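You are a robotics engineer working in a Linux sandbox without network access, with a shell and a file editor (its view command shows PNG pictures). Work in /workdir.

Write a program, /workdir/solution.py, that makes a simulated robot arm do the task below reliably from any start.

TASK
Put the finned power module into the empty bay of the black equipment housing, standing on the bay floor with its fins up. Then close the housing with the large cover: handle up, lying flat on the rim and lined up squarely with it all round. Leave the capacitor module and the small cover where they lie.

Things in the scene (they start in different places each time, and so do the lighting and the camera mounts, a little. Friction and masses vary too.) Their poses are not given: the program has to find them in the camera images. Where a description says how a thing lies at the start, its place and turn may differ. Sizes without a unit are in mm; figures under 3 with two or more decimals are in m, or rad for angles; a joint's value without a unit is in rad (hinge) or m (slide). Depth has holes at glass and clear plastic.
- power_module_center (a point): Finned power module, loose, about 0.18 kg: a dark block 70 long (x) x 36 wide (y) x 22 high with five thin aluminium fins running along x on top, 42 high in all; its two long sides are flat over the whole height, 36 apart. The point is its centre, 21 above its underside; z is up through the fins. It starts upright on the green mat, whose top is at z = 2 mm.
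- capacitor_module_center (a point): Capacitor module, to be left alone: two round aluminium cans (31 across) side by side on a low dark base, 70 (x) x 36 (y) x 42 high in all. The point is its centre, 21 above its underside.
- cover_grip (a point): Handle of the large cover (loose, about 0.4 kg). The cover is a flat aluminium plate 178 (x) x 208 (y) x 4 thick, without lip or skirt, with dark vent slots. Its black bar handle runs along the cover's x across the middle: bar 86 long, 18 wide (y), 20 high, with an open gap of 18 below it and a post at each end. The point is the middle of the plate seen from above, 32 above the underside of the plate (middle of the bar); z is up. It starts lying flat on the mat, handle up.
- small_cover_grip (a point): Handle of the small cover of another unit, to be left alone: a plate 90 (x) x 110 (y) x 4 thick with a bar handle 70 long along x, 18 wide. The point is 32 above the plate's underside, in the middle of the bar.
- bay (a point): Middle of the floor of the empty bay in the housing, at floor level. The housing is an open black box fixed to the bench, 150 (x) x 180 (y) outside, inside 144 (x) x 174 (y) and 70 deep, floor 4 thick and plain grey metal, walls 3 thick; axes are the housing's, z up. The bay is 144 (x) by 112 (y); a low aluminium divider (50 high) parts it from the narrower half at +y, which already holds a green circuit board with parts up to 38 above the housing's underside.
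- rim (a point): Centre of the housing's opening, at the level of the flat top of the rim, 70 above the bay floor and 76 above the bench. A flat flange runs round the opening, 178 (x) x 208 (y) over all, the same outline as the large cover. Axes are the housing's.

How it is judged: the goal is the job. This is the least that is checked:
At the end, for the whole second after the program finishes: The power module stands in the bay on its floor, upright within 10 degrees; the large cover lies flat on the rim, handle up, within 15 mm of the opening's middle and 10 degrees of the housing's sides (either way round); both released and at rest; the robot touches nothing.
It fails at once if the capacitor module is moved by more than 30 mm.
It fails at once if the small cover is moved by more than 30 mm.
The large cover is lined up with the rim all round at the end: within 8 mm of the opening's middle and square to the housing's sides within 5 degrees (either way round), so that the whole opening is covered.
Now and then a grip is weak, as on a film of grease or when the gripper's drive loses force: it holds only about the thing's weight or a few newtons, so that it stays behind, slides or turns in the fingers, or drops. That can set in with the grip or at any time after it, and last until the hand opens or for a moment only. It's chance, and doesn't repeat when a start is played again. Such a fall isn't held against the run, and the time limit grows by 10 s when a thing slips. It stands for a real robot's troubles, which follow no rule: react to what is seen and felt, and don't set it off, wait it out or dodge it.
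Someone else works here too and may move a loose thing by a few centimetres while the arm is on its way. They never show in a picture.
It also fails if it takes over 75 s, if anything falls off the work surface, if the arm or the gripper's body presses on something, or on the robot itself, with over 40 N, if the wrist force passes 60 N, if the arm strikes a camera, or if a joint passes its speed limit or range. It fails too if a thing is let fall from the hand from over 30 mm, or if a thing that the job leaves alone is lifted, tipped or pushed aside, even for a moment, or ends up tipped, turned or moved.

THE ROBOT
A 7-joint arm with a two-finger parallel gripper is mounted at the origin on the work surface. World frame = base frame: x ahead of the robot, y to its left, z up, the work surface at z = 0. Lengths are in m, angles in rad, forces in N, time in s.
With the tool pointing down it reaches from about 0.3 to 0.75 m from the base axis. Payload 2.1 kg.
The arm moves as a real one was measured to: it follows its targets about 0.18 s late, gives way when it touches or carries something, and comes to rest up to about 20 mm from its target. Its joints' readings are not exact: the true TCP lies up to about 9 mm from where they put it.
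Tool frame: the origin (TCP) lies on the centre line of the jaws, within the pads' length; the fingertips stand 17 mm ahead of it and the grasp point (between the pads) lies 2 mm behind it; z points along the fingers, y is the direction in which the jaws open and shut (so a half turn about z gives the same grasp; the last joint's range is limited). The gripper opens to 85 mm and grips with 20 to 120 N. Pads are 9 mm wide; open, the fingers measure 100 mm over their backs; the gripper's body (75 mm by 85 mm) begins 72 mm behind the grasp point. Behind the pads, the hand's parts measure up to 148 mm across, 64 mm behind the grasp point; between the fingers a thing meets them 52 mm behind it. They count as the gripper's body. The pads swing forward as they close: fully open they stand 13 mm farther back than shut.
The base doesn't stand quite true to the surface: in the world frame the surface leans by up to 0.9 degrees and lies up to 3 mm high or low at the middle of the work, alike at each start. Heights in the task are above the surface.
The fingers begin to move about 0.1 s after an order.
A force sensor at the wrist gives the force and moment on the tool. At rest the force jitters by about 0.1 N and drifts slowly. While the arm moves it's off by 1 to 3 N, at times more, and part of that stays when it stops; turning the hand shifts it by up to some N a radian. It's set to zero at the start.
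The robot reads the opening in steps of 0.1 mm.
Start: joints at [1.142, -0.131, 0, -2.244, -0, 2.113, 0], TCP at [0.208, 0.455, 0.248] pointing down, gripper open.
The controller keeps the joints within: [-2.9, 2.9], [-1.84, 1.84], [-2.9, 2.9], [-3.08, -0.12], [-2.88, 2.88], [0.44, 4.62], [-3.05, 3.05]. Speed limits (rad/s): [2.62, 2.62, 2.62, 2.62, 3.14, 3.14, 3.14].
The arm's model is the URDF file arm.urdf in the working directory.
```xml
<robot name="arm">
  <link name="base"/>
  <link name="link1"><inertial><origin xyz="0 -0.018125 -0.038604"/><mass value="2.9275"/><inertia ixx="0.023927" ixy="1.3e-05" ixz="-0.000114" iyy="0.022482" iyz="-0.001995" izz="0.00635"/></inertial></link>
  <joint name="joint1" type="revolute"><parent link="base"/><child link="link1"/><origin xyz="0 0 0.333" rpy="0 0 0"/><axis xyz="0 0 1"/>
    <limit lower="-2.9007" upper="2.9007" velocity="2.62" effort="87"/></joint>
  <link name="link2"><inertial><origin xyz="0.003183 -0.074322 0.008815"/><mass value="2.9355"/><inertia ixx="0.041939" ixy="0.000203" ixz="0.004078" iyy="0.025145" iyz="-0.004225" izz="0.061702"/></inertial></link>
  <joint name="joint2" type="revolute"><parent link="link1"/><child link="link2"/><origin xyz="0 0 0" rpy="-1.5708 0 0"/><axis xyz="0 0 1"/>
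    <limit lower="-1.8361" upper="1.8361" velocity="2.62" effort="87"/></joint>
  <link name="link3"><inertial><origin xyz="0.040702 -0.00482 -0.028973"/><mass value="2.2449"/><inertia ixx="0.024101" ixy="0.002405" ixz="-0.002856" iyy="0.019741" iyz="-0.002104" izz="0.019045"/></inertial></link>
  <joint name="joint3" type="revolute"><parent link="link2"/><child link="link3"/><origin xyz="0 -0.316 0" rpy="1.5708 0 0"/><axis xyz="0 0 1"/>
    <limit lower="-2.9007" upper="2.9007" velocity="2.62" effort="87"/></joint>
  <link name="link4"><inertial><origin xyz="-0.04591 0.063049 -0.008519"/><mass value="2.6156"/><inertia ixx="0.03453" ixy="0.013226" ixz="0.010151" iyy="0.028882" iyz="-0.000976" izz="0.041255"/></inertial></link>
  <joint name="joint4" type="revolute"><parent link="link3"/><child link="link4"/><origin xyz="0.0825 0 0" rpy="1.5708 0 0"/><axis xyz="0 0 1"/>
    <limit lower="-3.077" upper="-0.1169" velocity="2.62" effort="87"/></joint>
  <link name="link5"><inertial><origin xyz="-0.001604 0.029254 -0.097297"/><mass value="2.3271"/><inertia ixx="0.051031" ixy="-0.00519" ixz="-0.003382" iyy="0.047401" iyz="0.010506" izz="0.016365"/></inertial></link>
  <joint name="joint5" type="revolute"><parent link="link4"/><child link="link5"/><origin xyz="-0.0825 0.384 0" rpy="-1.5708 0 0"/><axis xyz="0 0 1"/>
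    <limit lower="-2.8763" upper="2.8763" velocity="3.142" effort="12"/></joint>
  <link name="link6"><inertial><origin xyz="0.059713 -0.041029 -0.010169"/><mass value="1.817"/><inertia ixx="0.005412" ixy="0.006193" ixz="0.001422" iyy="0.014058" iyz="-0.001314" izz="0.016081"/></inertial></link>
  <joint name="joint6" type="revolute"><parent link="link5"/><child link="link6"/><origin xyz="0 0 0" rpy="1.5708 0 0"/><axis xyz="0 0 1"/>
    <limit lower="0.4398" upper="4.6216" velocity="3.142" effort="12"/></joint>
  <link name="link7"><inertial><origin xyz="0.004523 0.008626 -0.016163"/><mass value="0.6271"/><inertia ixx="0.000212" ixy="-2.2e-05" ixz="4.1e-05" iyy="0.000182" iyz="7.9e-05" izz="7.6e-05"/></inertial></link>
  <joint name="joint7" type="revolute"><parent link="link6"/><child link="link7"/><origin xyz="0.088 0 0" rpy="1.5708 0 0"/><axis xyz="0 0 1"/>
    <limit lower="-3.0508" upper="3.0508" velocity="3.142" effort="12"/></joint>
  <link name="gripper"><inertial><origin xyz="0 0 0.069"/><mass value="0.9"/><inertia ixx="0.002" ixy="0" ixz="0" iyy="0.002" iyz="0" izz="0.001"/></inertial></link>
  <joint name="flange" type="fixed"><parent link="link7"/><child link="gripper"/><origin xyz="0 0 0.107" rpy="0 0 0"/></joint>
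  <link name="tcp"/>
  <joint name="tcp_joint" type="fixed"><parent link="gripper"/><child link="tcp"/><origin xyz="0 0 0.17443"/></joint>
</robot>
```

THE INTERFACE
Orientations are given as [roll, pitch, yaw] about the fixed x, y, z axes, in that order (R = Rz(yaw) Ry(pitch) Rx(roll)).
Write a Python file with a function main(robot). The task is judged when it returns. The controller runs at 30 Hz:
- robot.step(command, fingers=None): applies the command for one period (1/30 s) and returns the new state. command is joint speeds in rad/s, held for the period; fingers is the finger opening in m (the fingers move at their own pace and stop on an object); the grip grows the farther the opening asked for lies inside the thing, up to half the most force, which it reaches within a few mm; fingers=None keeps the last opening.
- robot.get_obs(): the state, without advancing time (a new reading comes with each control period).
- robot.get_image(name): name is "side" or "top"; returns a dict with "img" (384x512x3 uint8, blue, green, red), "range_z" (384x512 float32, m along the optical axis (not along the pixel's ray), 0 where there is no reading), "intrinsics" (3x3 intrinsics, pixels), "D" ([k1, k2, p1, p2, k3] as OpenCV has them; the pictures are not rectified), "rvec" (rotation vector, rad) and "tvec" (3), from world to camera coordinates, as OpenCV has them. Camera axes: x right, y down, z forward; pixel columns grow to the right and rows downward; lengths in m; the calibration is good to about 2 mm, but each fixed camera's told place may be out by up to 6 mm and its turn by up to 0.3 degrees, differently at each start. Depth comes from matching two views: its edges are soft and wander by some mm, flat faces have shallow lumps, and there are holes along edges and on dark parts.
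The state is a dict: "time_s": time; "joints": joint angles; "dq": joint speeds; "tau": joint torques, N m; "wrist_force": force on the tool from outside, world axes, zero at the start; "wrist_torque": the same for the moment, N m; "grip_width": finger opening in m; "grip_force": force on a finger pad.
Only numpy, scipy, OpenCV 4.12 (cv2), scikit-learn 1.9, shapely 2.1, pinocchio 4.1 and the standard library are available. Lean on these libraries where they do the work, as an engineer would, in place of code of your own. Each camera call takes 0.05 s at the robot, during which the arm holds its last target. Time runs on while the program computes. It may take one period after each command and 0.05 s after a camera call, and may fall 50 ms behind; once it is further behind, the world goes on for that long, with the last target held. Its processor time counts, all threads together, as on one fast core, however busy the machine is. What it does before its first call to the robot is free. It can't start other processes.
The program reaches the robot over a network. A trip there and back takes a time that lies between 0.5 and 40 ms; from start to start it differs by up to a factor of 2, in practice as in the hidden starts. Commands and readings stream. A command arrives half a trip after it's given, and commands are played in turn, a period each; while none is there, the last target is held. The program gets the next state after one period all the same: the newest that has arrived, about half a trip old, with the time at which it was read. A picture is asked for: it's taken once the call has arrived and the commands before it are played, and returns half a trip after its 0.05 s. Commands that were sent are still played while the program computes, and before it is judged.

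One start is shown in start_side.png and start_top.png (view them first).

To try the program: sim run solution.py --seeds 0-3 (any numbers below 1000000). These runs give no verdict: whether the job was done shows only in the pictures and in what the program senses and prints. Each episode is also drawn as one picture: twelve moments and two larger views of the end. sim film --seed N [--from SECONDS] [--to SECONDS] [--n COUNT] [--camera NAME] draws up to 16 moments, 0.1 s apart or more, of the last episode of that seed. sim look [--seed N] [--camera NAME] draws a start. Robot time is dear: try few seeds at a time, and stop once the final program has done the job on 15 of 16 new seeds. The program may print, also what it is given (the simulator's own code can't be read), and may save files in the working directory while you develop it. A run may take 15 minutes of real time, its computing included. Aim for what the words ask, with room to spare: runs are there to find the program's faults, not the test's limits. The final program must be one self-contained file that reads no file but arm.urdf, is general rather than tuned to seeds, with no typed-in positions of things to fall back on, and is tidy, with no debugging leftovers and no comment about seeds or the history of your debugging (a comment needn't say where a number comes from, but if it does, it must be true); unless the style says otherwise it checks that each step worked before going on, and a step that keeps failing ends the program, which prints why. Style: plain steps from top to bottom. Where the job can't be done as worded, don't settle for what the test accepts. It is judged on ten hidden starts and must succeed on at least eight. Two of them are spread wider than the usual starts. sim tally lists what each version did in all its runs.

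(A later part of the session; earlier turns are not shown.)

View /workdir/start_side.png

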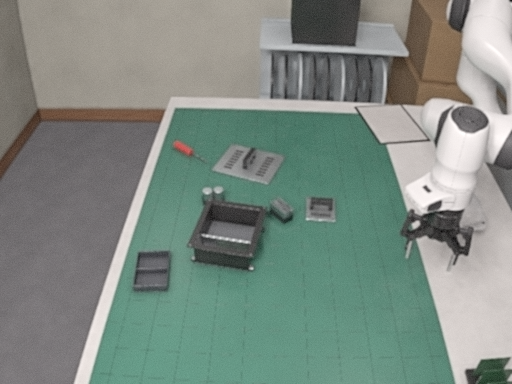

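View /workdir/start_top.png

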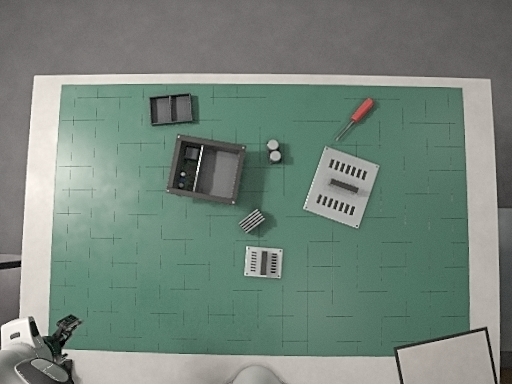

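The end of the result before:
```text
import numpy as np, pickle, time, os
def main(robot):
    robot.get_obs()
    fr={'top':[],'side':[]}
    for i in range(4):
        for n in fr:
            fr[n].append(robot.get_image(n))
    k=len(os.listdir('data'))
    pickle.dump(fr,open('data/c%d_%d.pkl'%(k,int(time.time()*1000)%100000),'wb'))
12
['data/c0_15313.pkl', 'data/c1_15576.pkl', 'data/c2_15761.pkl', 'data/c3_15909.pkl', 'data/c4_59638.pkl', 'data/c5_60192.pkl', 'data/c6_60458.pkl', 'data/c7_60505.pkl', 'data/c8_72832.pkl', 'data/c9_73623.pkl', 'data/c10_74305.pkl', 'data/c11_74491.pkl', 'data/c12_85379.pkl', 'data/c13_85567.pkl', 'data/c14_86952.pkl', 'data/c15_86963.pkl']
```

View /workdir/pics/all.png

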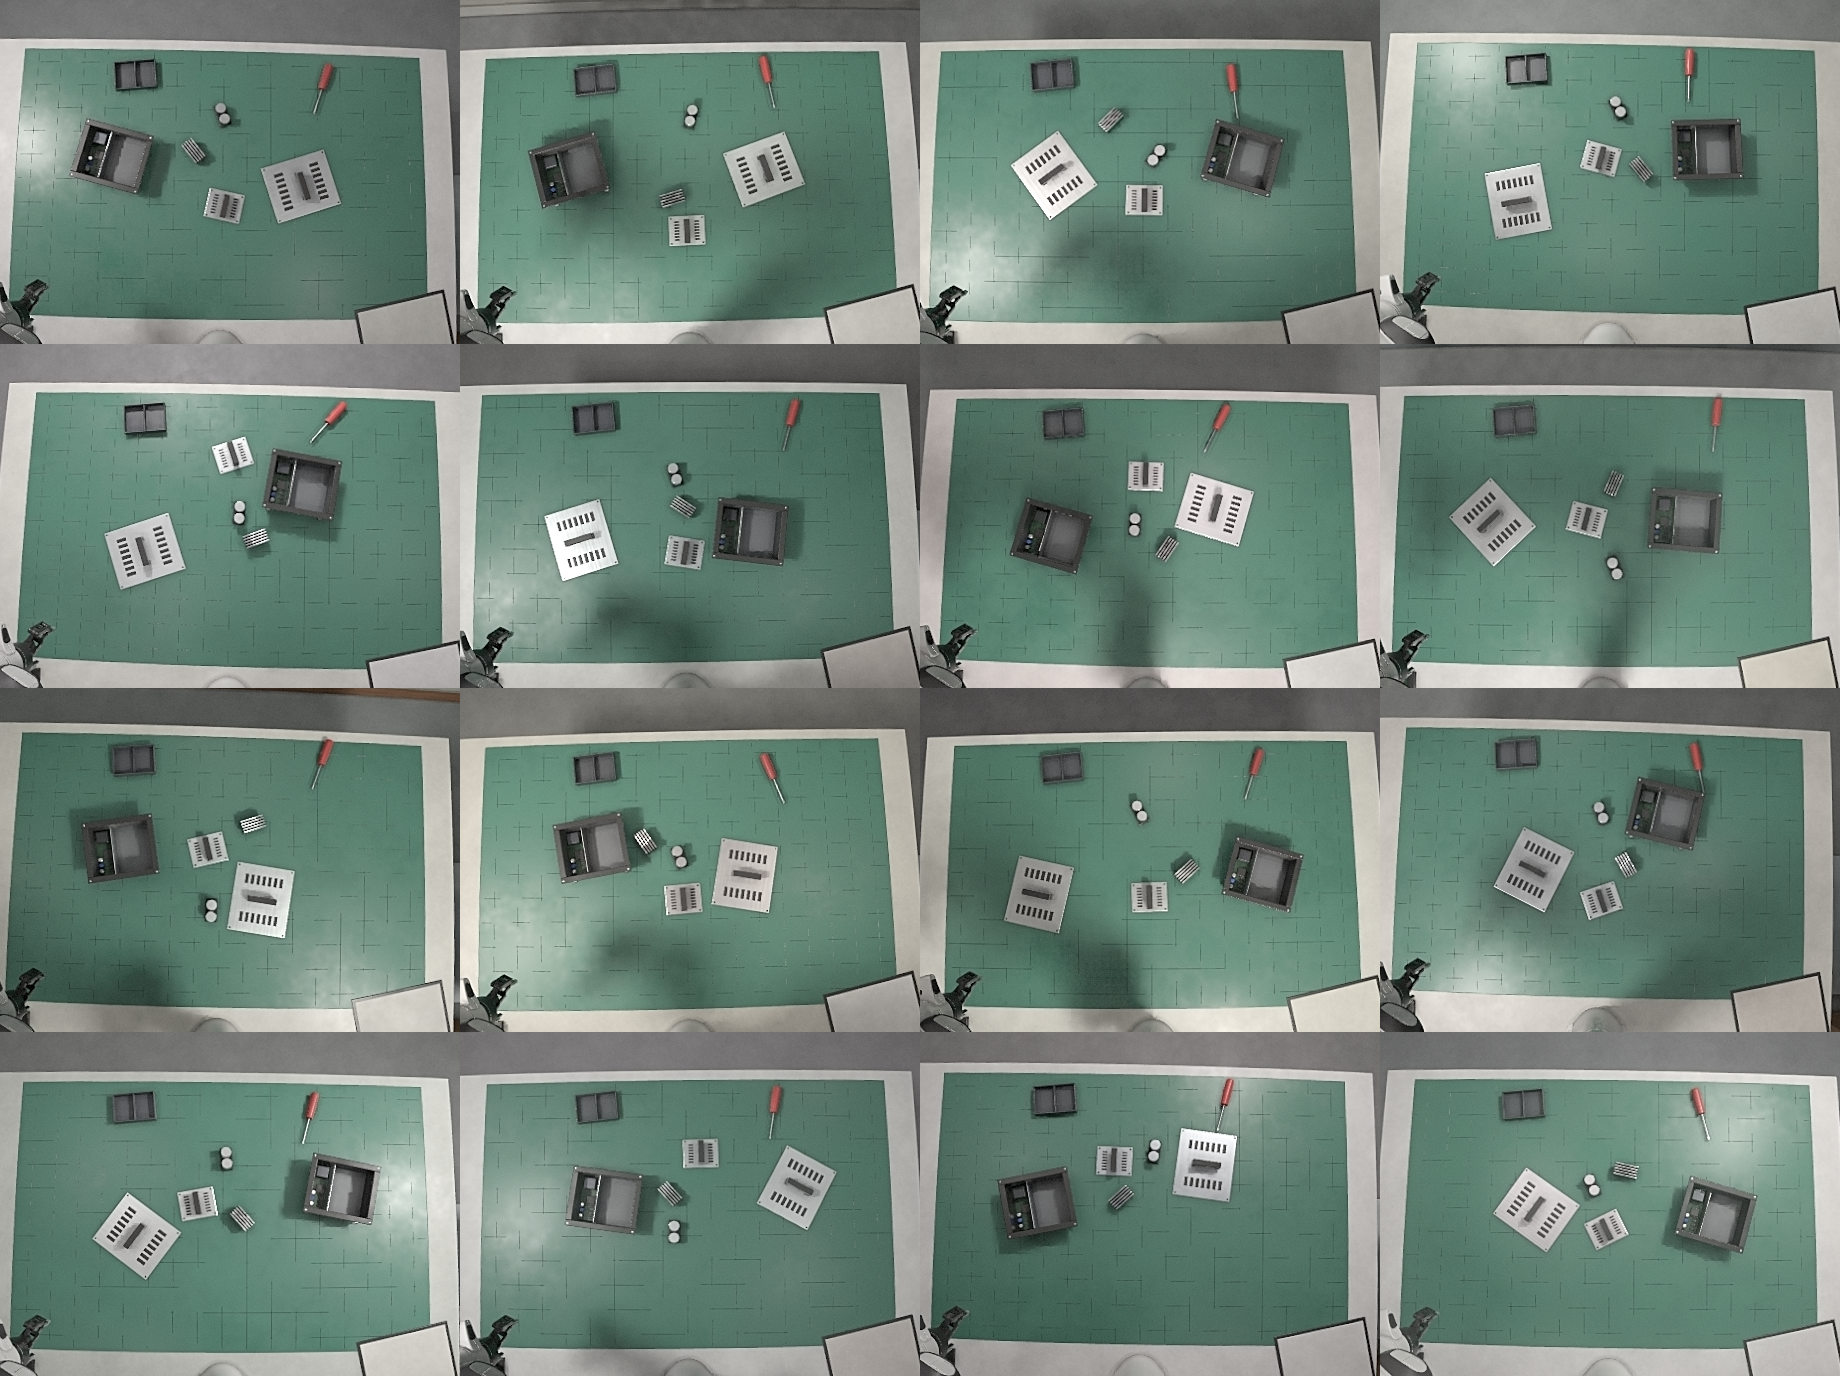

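```bash
cd /workdir; cat > exp1.py <<'E'
import numpy as np, pickle, time, os, pinocchio as pin
from scipy.spatial.transform import Rotation as Ro
M=pin.buildModelFromUrdf('arm.urdf');Dt=M.createData();F=M.getFrameId('tcp')
def fk(q):
    pin.framesForwardKinematics(M,Dt,q);T=Dt.oMf[F];return T.translation.copy(),T.rotation.copy()
def ik(p,R,q):
    q=q.copy()
    for i in range(50):
        a,B=fk(q);e=np.r_[p-a,pin.log3(R@B.T)]
        J=pin.computeFrameJacobian(M,Dt,q,F,pin.LOCAL_WORLD_ALIGNED);J[:,2]=0
        q+=J.T@np.linalg.solve(J@J.T+1e-5*np.eye(6),e)*min(1,.3/np.linalg.norm(e))
        if np.linalg.norm(e)<1e-6:break
    return q
def rot(yaw,tilt=0): return (Ro.from_euler('y',-tilt)*Ro.from_euler('xz',[np.pi,yaw])).as_matrix()
def main(robot):
    o=robot.get_obs();qt=np.array([1.142,-.131,0,-2.244,0,2.113,0]);print(Ro.from_matrix(fk(qt)[1]).as_euler('xyz'))
    log=[];shots=[]
    def shot():
        shots.append((robot.get_obs(),{n:[robot.get_image(n) for i in range(2)] for n in('top','side')}))
    def step(q,f=None):
        nonlocal qt
        o=robot.step((q-qt)*30,f);qt=q.copy();log.append((qt,o))
    def go(p,R,T,f=None,w=30):
        q0=qt.copy();q1=ik(np.array(p),R,q0);n=int(T*30)
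        for i in range(1,n+1):
            s=i/n;step(q0+(q1-q0)*s**3*(10-15*s+6*s*s),f)
        for i in range(w):step(q1,f)
        a=fk(log[-1][1]['joints'])[0];print(p,np.round((a-p)*1e3,1),np.round(log[-1][1]['joints']-q1,4),log[-1][1]['wrist_force'].round(2))
    shot()
    go([.42,.1,.14],rot(0,.7),2);shot()
    go([.42,.1,.14],rot(0,.7),.1,0.,25);shot()
    go([.42,.1,.14],rot(np.pi/2,.7),1.2,.085);shot()
    go([.55,0,.13],rot(np.pi/2),1.5);shot()
    go([.55,0,.13],rot(np.pi/2),.1,.05,20);shot()
    for d in (.002,.004,.006,.004,.002): go([.55+d,d,.13+d],rot(np.pi/2),.2,None,15)
    go([.55,-.25,.15],rot(0),1.5);shot()
    go([.55,.25,.15],rot(0),2);shot()
    pickle.dump((log,shots),open('data/e%d.pkl'%(int(time.time()*1000)%100000),'wb'))
E
sim run exp1.py --seeds 0-1; ls data/e* pics
```

```text
seed 0: stopped at 8.32 s: the arm or the gripper's body pressed on something with over 40 N (arm wrist1 on capacitor_module_c2) (8.32 s)
  peaks (forces smoothed over 0.04 s; joint_speed as a share of its limit): {'wrist_N': 12.71, 'joint_speed': 0.87}
  printed:
    [-3.14158537e+00  3.04201109e-14  1.14200096e+00]
    [0.42, 0.1, 0.14] [ 4.5  1.4 -8.6] [ 0.0171  0.0404 -0.0079  0.0165  0.0239 -0.0198 -0.028 ] [ 0.61 -0.57  0.32]
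    [0.42, 0.1, 0.14] [ 4.5  1.4 -8.6] [ 0.0171  0.0404 -0.0079  0.0165  0.0239 -0.0198 -0.028 ] [ 0.62 -0.57  0.44]
    [0.42, 0.1, 0.14] [ 3.6  1.9 -9. ] [ 0.0171  0.0404 -0.0063  0.0165  0.0106 -0.0178  0.024 ] [-0.09  0.21 -0.07]
seed 1: stopped at 8.30 s: the arm or the gripper's body pressed on something with over 40 N (arm wrist2 on capacitor_module_c1) (8.3 s)
  peaks (forces smoothed over 0.04 s; joint_speed as a share of its limit): {'wrist_N': 40.18, 'joint_speed': 0.87}
  printed:
    [-3.14158537e+00  3.04201109e-14  1.14200096e+00]
    [0.42, 0.1, 0.14] [ 4.5  1.4 -8.6] [ 0.017   0.0404 -0.0078  0.0165  0.0239 -0.0198 -0.028 ] [-0.79  0.32 -0.3 ]
    [0.42, 0.1, 0.14] [ 4.5  1.4 -8.6] [ 0.0171  0.0405 -0.0079  0.0166  0.0239 -0.0198 -0.028 ] [-0.8   0.23 -0.45]
    [0.42, 0.1, 0.14] [ 3.6  1.9 -9. ] [ 0.017   0.0404 -0.0062  0.0165  0.0105 -0.0178  0.024 ] [-0.3   0.31  0.25]
seed 0 drawn, picture: /workdir/pics/film_18_0.png
seed 1 drawn, picture: /workdir/pics/film_18_1.png
2 run
pics:
all.png
film_18_0.png
film_18_1.png
v0.png
v1.png
v2.png
v3.png
ls: cannot access 'data/e*': No such file or directory
```

View /workdir/pics/film_18_0.png

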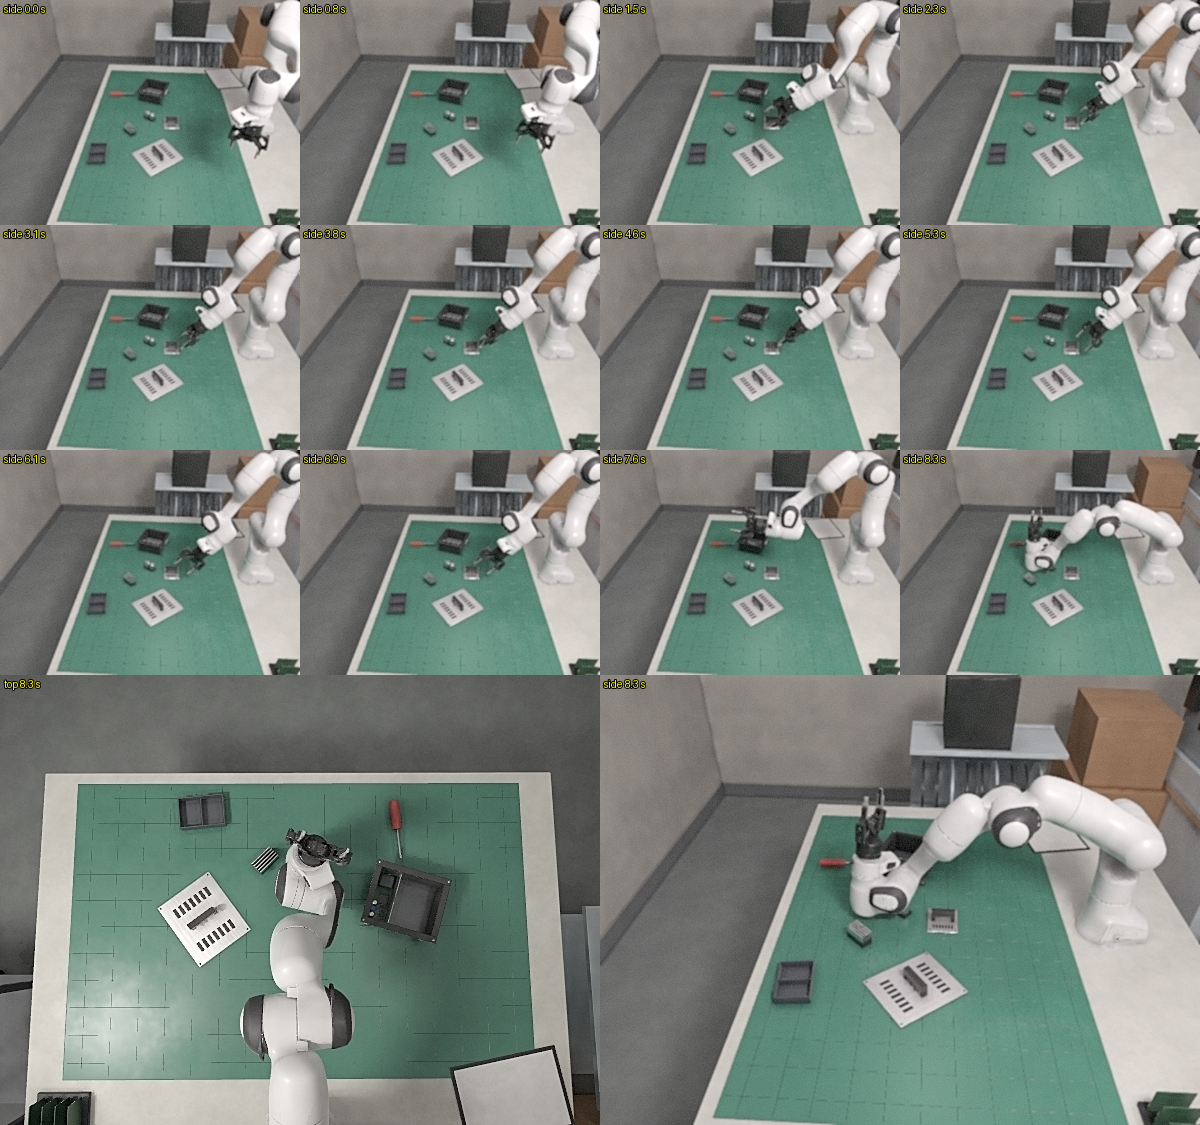

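```bash
cd /workdir; python - <<'E'
s=open('exp1.py').read()
a=s.index('def ik');b=s.index('def rot')
s=s[:a]+'''def ik(p,R,q):
    q=q.copy()
    for i in range(3):
        a,B=fk(q);e=np.r_[p-a,pin.log3(R@B.T)]
        J=pin.computeFrameJacobian(M,Dt,q,F,pin.LOCAL_WORLD_ALIGNED)
        Ji=J.T@np.linalg.inv(J@J.T+1e-5*np.eye(6));n=np.zeros(7);n[2]=-.02*q[2];n[4]=-.02*q[4]
        q+=Ji@(e-J@n)+n
    return q
'''+s[b:]
s=s.replace("q1=ik(np.array(p),R,q0);n=int(T*30)","p0,R0=fk(q0);p=np.array(p);w3=pin.log3(R@R0.T);n=int(T*30)")
s=s.replace("step(q0+(q1-q0)*s**3*(10-15*s+6*s*s),f)","s=s**3*(10-15*s+6*s*s);q1=ik(p0+s*(p-p0),pin.exp3(s*w3)@R0,qt);step(q1,f)")
s=s.replace("[.42,.1,.14]","[.48,.1,.15]").replace(",.7)",",.6)")
open('exp1.py','w').write(s)
E
cat > fake.py <<'E'
import numpy as np,exp1
class R:
    q=np.array([1.142,-.131,0,-2.244,0,2.113,0]);m=0
    def get_obs(s):return dict(joints=s.q.copy(),wrist_force=np.zeros(3))
    def get_image(s,n):
        if n=='top':print(s.q.round(2),s.m)
    def step(s,c,f=None):s.q=s.q+c/30;s.m=max(s.m,abs(c).max());return s.get_obs()
exp1.main(R())
E
python fake.py | uniq; rm data/e*
```

```text
[-3.14158537e+00  3.04201109e-14  1.14200096e+00]
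[ 1.14 -0.13  0.   -2.24  0.    2.11  0.  ] 0
[0.48 0.1  0.15] [-0. -0.  0.] [0. 0. 0. 0. 0. 0. 0.] [0. 0. 0.]
[-0.75 -0.25  0.92 -2.86 -0.47  3.32  0.7 ] 2.8825990010349365
[0.48 0.1  0.15] [-0. -0.  0.] [0. 0. 0. 0. 0. 0. 0.] [0. 0. 0.]
[-0.74 -0.25  0.92 -2.87 -0.42  3.32  0.66] 2.8825990010349365
[0.48 0.1  0.15] [-0. -0.  0.] [0. 0. 0. 0. 0. 0. 0.] [0. 0. 0.]
[-0.76 -0.25  0.92 -2.86 -0.5   3.32 -0.84] 2.8825990010349365
[0.55 0.   0.13] [ 0. -0.  0.] [0. 0. 0. 0. 0. 0. 0.] [0. 0. 0.]
[-0.08  0.17  0.08 -2.2  -0.02  2.37 -1.56] 2.8825990010349365
[0.55 0.   0.13] [ 0. -0.  0.] [0. 0. 0. 0. 0. 0. 0.] [0. 0. 0.]
[-0.07  0.17  0.07 -2.2  -0.02  2.37 -1.56] 2.8825990010349365
[0.552 0.002 0.132] [ 0. -0.  0.] [0. 0. 0. 0. 0. 0. 0.] [0. 0. 0.]
[0.554 0.004 0.134] [ 0. -0.  0.] [0. 0. 0. 0. 0. 0. 0.] [0. 0. 0.]
[0.556 0.006 0.136] [ 0. -0.  0.] [0. 0. 0. 0. 0. 0. 0.] [0. 0. 0.]
[0.554 0.004 0.134] [ 0. -0.  0.] [0. 0. 0. 0. 0. 0. 0.] [0. 0. 0.]
[0.552 0.002 0.132] [ 0. -0.  0.] [0. 0. 0. 0. 0. 0. 0.] [0. 0. 0.]
[ 0.55 -0.25  0.15] [ 0. -0.  0.] [0. 0. 0. 0. 0. 0. 0.] [0. 0. 0.]
[-0.29  0.29 -0.15 -1.98  0.05  2.26 -0.46] 2.8825990010349365
[0.55 0.25 0.15] [0. 0. 0.] [0. 0. 0. 0. 0. 0. 0.] [0. 0. 0.]
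[ 0.32  0.29  0.11 -1.98 -0.04  2.26  0.45] 2.8825990010349365
```

```bash
cd /workdir; python - <<'E'
s=open('exp1.py').read()
a=s.index('def ik');b=s.index('def main')
s=s[:a]+'''def ik(p,R,q):
    q=q.copy()
    for i in range(100):
        a,B=fk(q);e=np.r_[p-a,pin.log3(R@B.T)]
        J=pin.computeFrameJacobian(M,Dt,q,F,pin.LOCAL_WORLD_ALIGNED);J[:,[2,4]]=0
        q+=.3*J.T@np.linalg.solve(J@J.T+1e-5*np.eye(6),e)
    return q
def rot(yaw,tilt=0,az=0): return (Ro.from_euler('z',az)*Ro.from_euler('y',-tilt)*Ro.from_euler('xz',[np.pi,yaw])).as_matrix()
'''+s[b:]
s=s.replace("p0,R0=fk(q0);p=np.array(p);w3=pin.log3(R@R0.T);n=int(T*30)","q1=ik(np.array(p),R,q0);n=int(T*30)")
s=s.replace("s=s**3*(10-15*s+6*s*s);q1=ik(p0+s*(p-p0),pin.exp3(s*w3)@R0,qt);step(q1,f)","step(q0+(q1-q0)*s**3*(10-15*s+6*s*s),f)")
s=s.replace(",.6)",",.6,np.arctan2(.1,.55))").replace("[.48,.1,.15]","[.55,.1,.15]")
open('exp1.py','w').write(s)
E
python fake.py | uniq; rm data/e*
```

```text
[-3.14158537e+00  3.04201109e-14  1.14200096e+00]
[ 1.14 -0.13  0.   -2.24  0.    2.11  0.  ] 0
[0.55, 0.1, 0.15] [ 0. -0. -0.] [0. 0. 0. 0. 0. 0. 0.] [0. 0. 0.]
[ 0.18  0.03  0.   -2.68  0.    3.31 -0.  ] 1.1200132487054892
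[0.55, 0.1, 0.15] [ 0. -0. -0.] [0. 0. 0. 0. 0. 0. 0.] [0. 0. 0.]
[ 0.18  0.03  0.   -2.68  0.    3.31 -0.  ] 1.1200132487054892
[0.55, 0.1, 0.15] [ 0. -0. -0.] [0. 0. 0. 0. 0. 0. 0.] [0. 0. 0.]
[ 0.18  0.03  0.   -2.68  0.    3.31 -1.57] 2.4493237941633517
[0.55, 0, 0.13] [ 0.  0. -0.] [0. 0. 0. 0. 0. 0. 0.] [0. 0. 0.]
[-0.    0.17  0.   -2.2   0.    2.37 -1.57] 2.4493237941633517
[0.55, 0, 0.13] [ 0.  0. -0.] [0. 0. 0. 0. 0. 0. 0.] [0. 0. 0.]
[-0.    0.17  0.   -2.2   0.    2.37 -1.57] 2.4493237941633517
[0.552, 0.002, 0.132] [ 0.  0. -0.] [0. 0. 0. 0. 0. 0. 0.] [0. 0. 0.]
[0.554, 0.004, 0.134] [ 0.  0. -0.] [0. 0. 0. 0. 0. 0. 0.] [0. 0. 0.]
[0.556, 0.006, 0.136] [ 0.  0. -0.] [0. 0. 0. 0. 0. 0. 0.] [0. 0. 0.]
[0.554, 0.004, 0.134] [ 0.  0. -0.] [0. 0. 0. 0. 0. 0. 0.] [0. 0. 0.]
[0.552, 0.002, 0.132] [ 0.  0. -0.] [0. 0. 0. 0. 0. 0. 0.] [0. 0. 0.]
[0.55, -0.25, 0.15] [ 0. -0. -0.] [0. 0. 0. 0. 0. 0. 0.] [0. 0. 0.]
[-0.43  0.28  0.   -1.98  0.    2.26 -0.43] 2.4493237941633517
[0.55, 0.25, 0.15] [ 0.  0. -0.] [0. 0. 0. 0. 0. 0. 0.] [0. 0. 0.]
[ 0.43  0.28  0.   -1.98  0.    2.26  0.43] 2.4493237941633517
```

```bash
cd /workdir; sim run exp1.py --seeds 0-1; ls data/e*; cat > v2.py <<'E'
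import pickle,glob,cv2,numpy as np
from exp1 import fk
for k,fn in enumerate(sorted(glob.glob('data/e*.pkl'))):
    log,shots=pickle.load(open(fn,'rb'));rows=[]
    for n in('top','side'):
        r=[]
        for o,s in shots:
            f=s[n][0];p,R=fk(o['joints']);w=o['grip_width']
            pts=np.array([p,p+R@[0,w/2,.017-.013*(w/.085)**2],p+R@[0,-w/2,.017-.013*(w/.085)**2]])
            uv=cv2.projectPoints(pts,f['rvec'],f['tvec'],f['intrinsics'],f['D'])[0][:,0]
            c=np.round(uv[0]).astype(int);im=cv2.copyMakeBorder(f['img'],80,80,80,80,0)[c[1]+35:c[1]+125,c[0]+35:c[0]+125]
            im=cv2.resize(im,None,fx=5,fy=5,interpolation=cv2.INTER_CUBIC)
            for x in uv: cv2.circle(im,tuple(((x-c+45.5)*5).astype(int)),2,(0,0,255),-1)
            r.append(im)
        rows+= [np.hstack(r[:4]),np.hstack(r[4:])]
    cv2.imwrite('pics/h%d.png'%k,np.vstack(rows))
E
python v2.py
```

View /workdir/pics/h0.png

```text
seed 0: ran (21.34 s)
  peaks (forces smoothed over 0.04 s; joint_speed as a share of its limit): {'wrist_N': 1.31, 'joint_speed': 0.67}
  printed:
    [-3.14158537e+00  3.04201109e-14  1.14200096e+00]
    [0.55, 0.1, 0.15] [-0.2  1.7 -3.6] [ 0.0116  0.0065 -0.0085  0.0102  0.     -0.0207  0.    ] [ 0.5  -0.35  0.2 ]
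    [0.55, 0.1, 0.15] [-0.2  1.7 -3.6] [ 0.0116  0.0065 -0.0085  0.0102 -0.     -0.0206  0.    ] [ 0.5  -0.34  0.34]
    [0.55, 0.1, 0.15] [-0.2  1.7 -3.6] [ 0.0116  0.0065 -0.0085  0.0102  0.     -0.0206  0.0253] [-0.38  0.28 -0.1 ]
    [0.55, 0, 0.13] [-4.6  2.6 -4.5] [ 0.0137 -0.0071 -0.0084 -0.0256 -0.      0.0243  0.021 ] [-0.44  0.15 -0.04]
    [0.55, 0, 0.13] [-4.5  2.7 -4.5] [ 0.0138 -0.0071 -0.0084 -0.0255  0.      0.0242  0.0209] [-0.33  0.05  0.08]
    [0.552, 0.002, 0.132] [-4.7  1.  -4.2] [ 0.0101 -0.0083 -0.0079 -0.0262 -0.      0.0239  0.0173] [-0.68 -0.01 -0.19]
    [0.554, 0.004, 0.134] [-4.7  0.4 -4.2] [ 0.0065 -0.0085 -0.0055 -0.0264  0.      0.024   0.0138] [-0.38 -0.11 -0.28]
    [0.556, 0.006, 0.136] [-4.7 -0.3 -4.3] [ 0.0029 -0.0084 -0.0031 -0.0265  0.      0.024   0.0102] [-0.56  0.08 -0.11]
    [0.554, 0.004, 0.134] [-3.4  1.7 -3.9] [ 0.0065 -0.0036 -0.0031 -0.0178 -0.      0.0171  0.0138] [-0.55  0.05  0.08]
    [0.552, 0.002, 0.132] [-1.9  3.8 -3.3] [ 0.0101  0.0007 -0.0031 -0.0092  0.      0.0102  0.0173] [-0.44  0.17  0.08]
    [0.55, -0.25, 0.15] [-4.2  0.8 -4.4] [ 0.0051 -0.0098 -0.0065 -0.0293 -0.      0.0273 -0.0207] [ 0.54 -0.42 -0.01]
    [0.55, 0.25, 0.15] [-2.2  0.9 -5.2] [-0.0015 -0.002   0.0043 -0.0199  0.      0.0258 -0.0178] [ 0.79 -0.56 -0.01]
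seed 1: ran (21.33 s)
  peaks (forces smoothed over 0.04 s; joint_speed as a share of its limit): {'wrist_N': 1.3, 'joint_speed': 0.67}
  printed:
    [-3.14158537e+00  3.04201109e-14  1.14200096e+00]
    [0.55, 0.1, 0.15] [-0.2  1.7 -3.6] [ 0.0116  0.0064 -0.0084  0.0102  0.     -0.0207  0.    ] [-0.76  0.32 -0.29]
    [0.55, 0.1, 0.15] [-0.2  1.7 -3.6] [ 0.0116  0.0065 -0.0084  0.0102  0.     -0.0206 -0.    ] [-0.82  0.26 -0.44]
    [0.55, 0.1, 0.15] [-0.2  1.7 -3.6] [ 0.0116  0.0065 -0.0085  0.0102  0.     -0.0206  0.0253] [-0.27  0.47  0.2 ]
    [0.55, 0, 0.13] [-4.6  2.7 -4.6] [ 0.0137 -0.007  -0.0084 -0.0256  0.      0.0243  0.021 ] [0.12 0.35 0.08]
    [0.55, 0, 0.13] [-4.6  2.7 -4.5] [ 0.0137 -0.007  -0.0085 -0.0255  0.      0.0242  0.021 ] [0.18 0.49 0.04]
    [0.552, 0.002, 0.132] [-4.7  0.9 -4.2] [ 0.0101 -0.0083 -0.008  -0.0263  0.      0.0239  0.0174] [ 0.28  0.26 -0.15]
    [0.554, 0.004, 0.134] [-4.8  0.3 -4.2] [ 0.0064 -0.0084 -0.0055 -0.0264 -0.      0.0239  0.0137] [ 0.21  0.04 -0.19]
    [0.556, 0.006, 0.136] [-4.7 -0.3 -4.3] [ 0.0029 -0.0084 -0.0032 -0.0265 -0.      0.0239  0.0102] [0.   0.23 0.09]
    [0.554, 0.004, 0.134] [-3.3  1.7 -3.9] [ 0.0065 -0.0035 -0.0032 -0.0178 -0.      0.0171  0.0138] [0.22 0.25 0.01]
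    [0.552, 0.002, 0.132] [-1.8  3.8 -3.2] [ 0.0101  0.0007 -0.0031 -0.0091  0.      0.0103  0.0174] [ 0.29  0.41 -0.04]
    [0.55, -0.25, 0.15] [-4.2  0.8 -4.4] [ 0.0051 -0.0098 -0.0065 -0.0293  0.      0.0274 -0.0207] [-0.8   0.13 -0.07]
    [0.55, 0.25, 0.15] [-2.2  0.9 -5.1] [-0.0016 -0.002   0.0043 -0.0199 -0.      0.0258 -0.0178] [-0.6  -0.2  -0.02]
seed 0 drawn, picture: /workdir/pics/film_20_0.png
seed 1 drawn, picture: /workdir/pics/film_20_1.png
2 run
data/e11492.pkl
data/e12141.pkl
```

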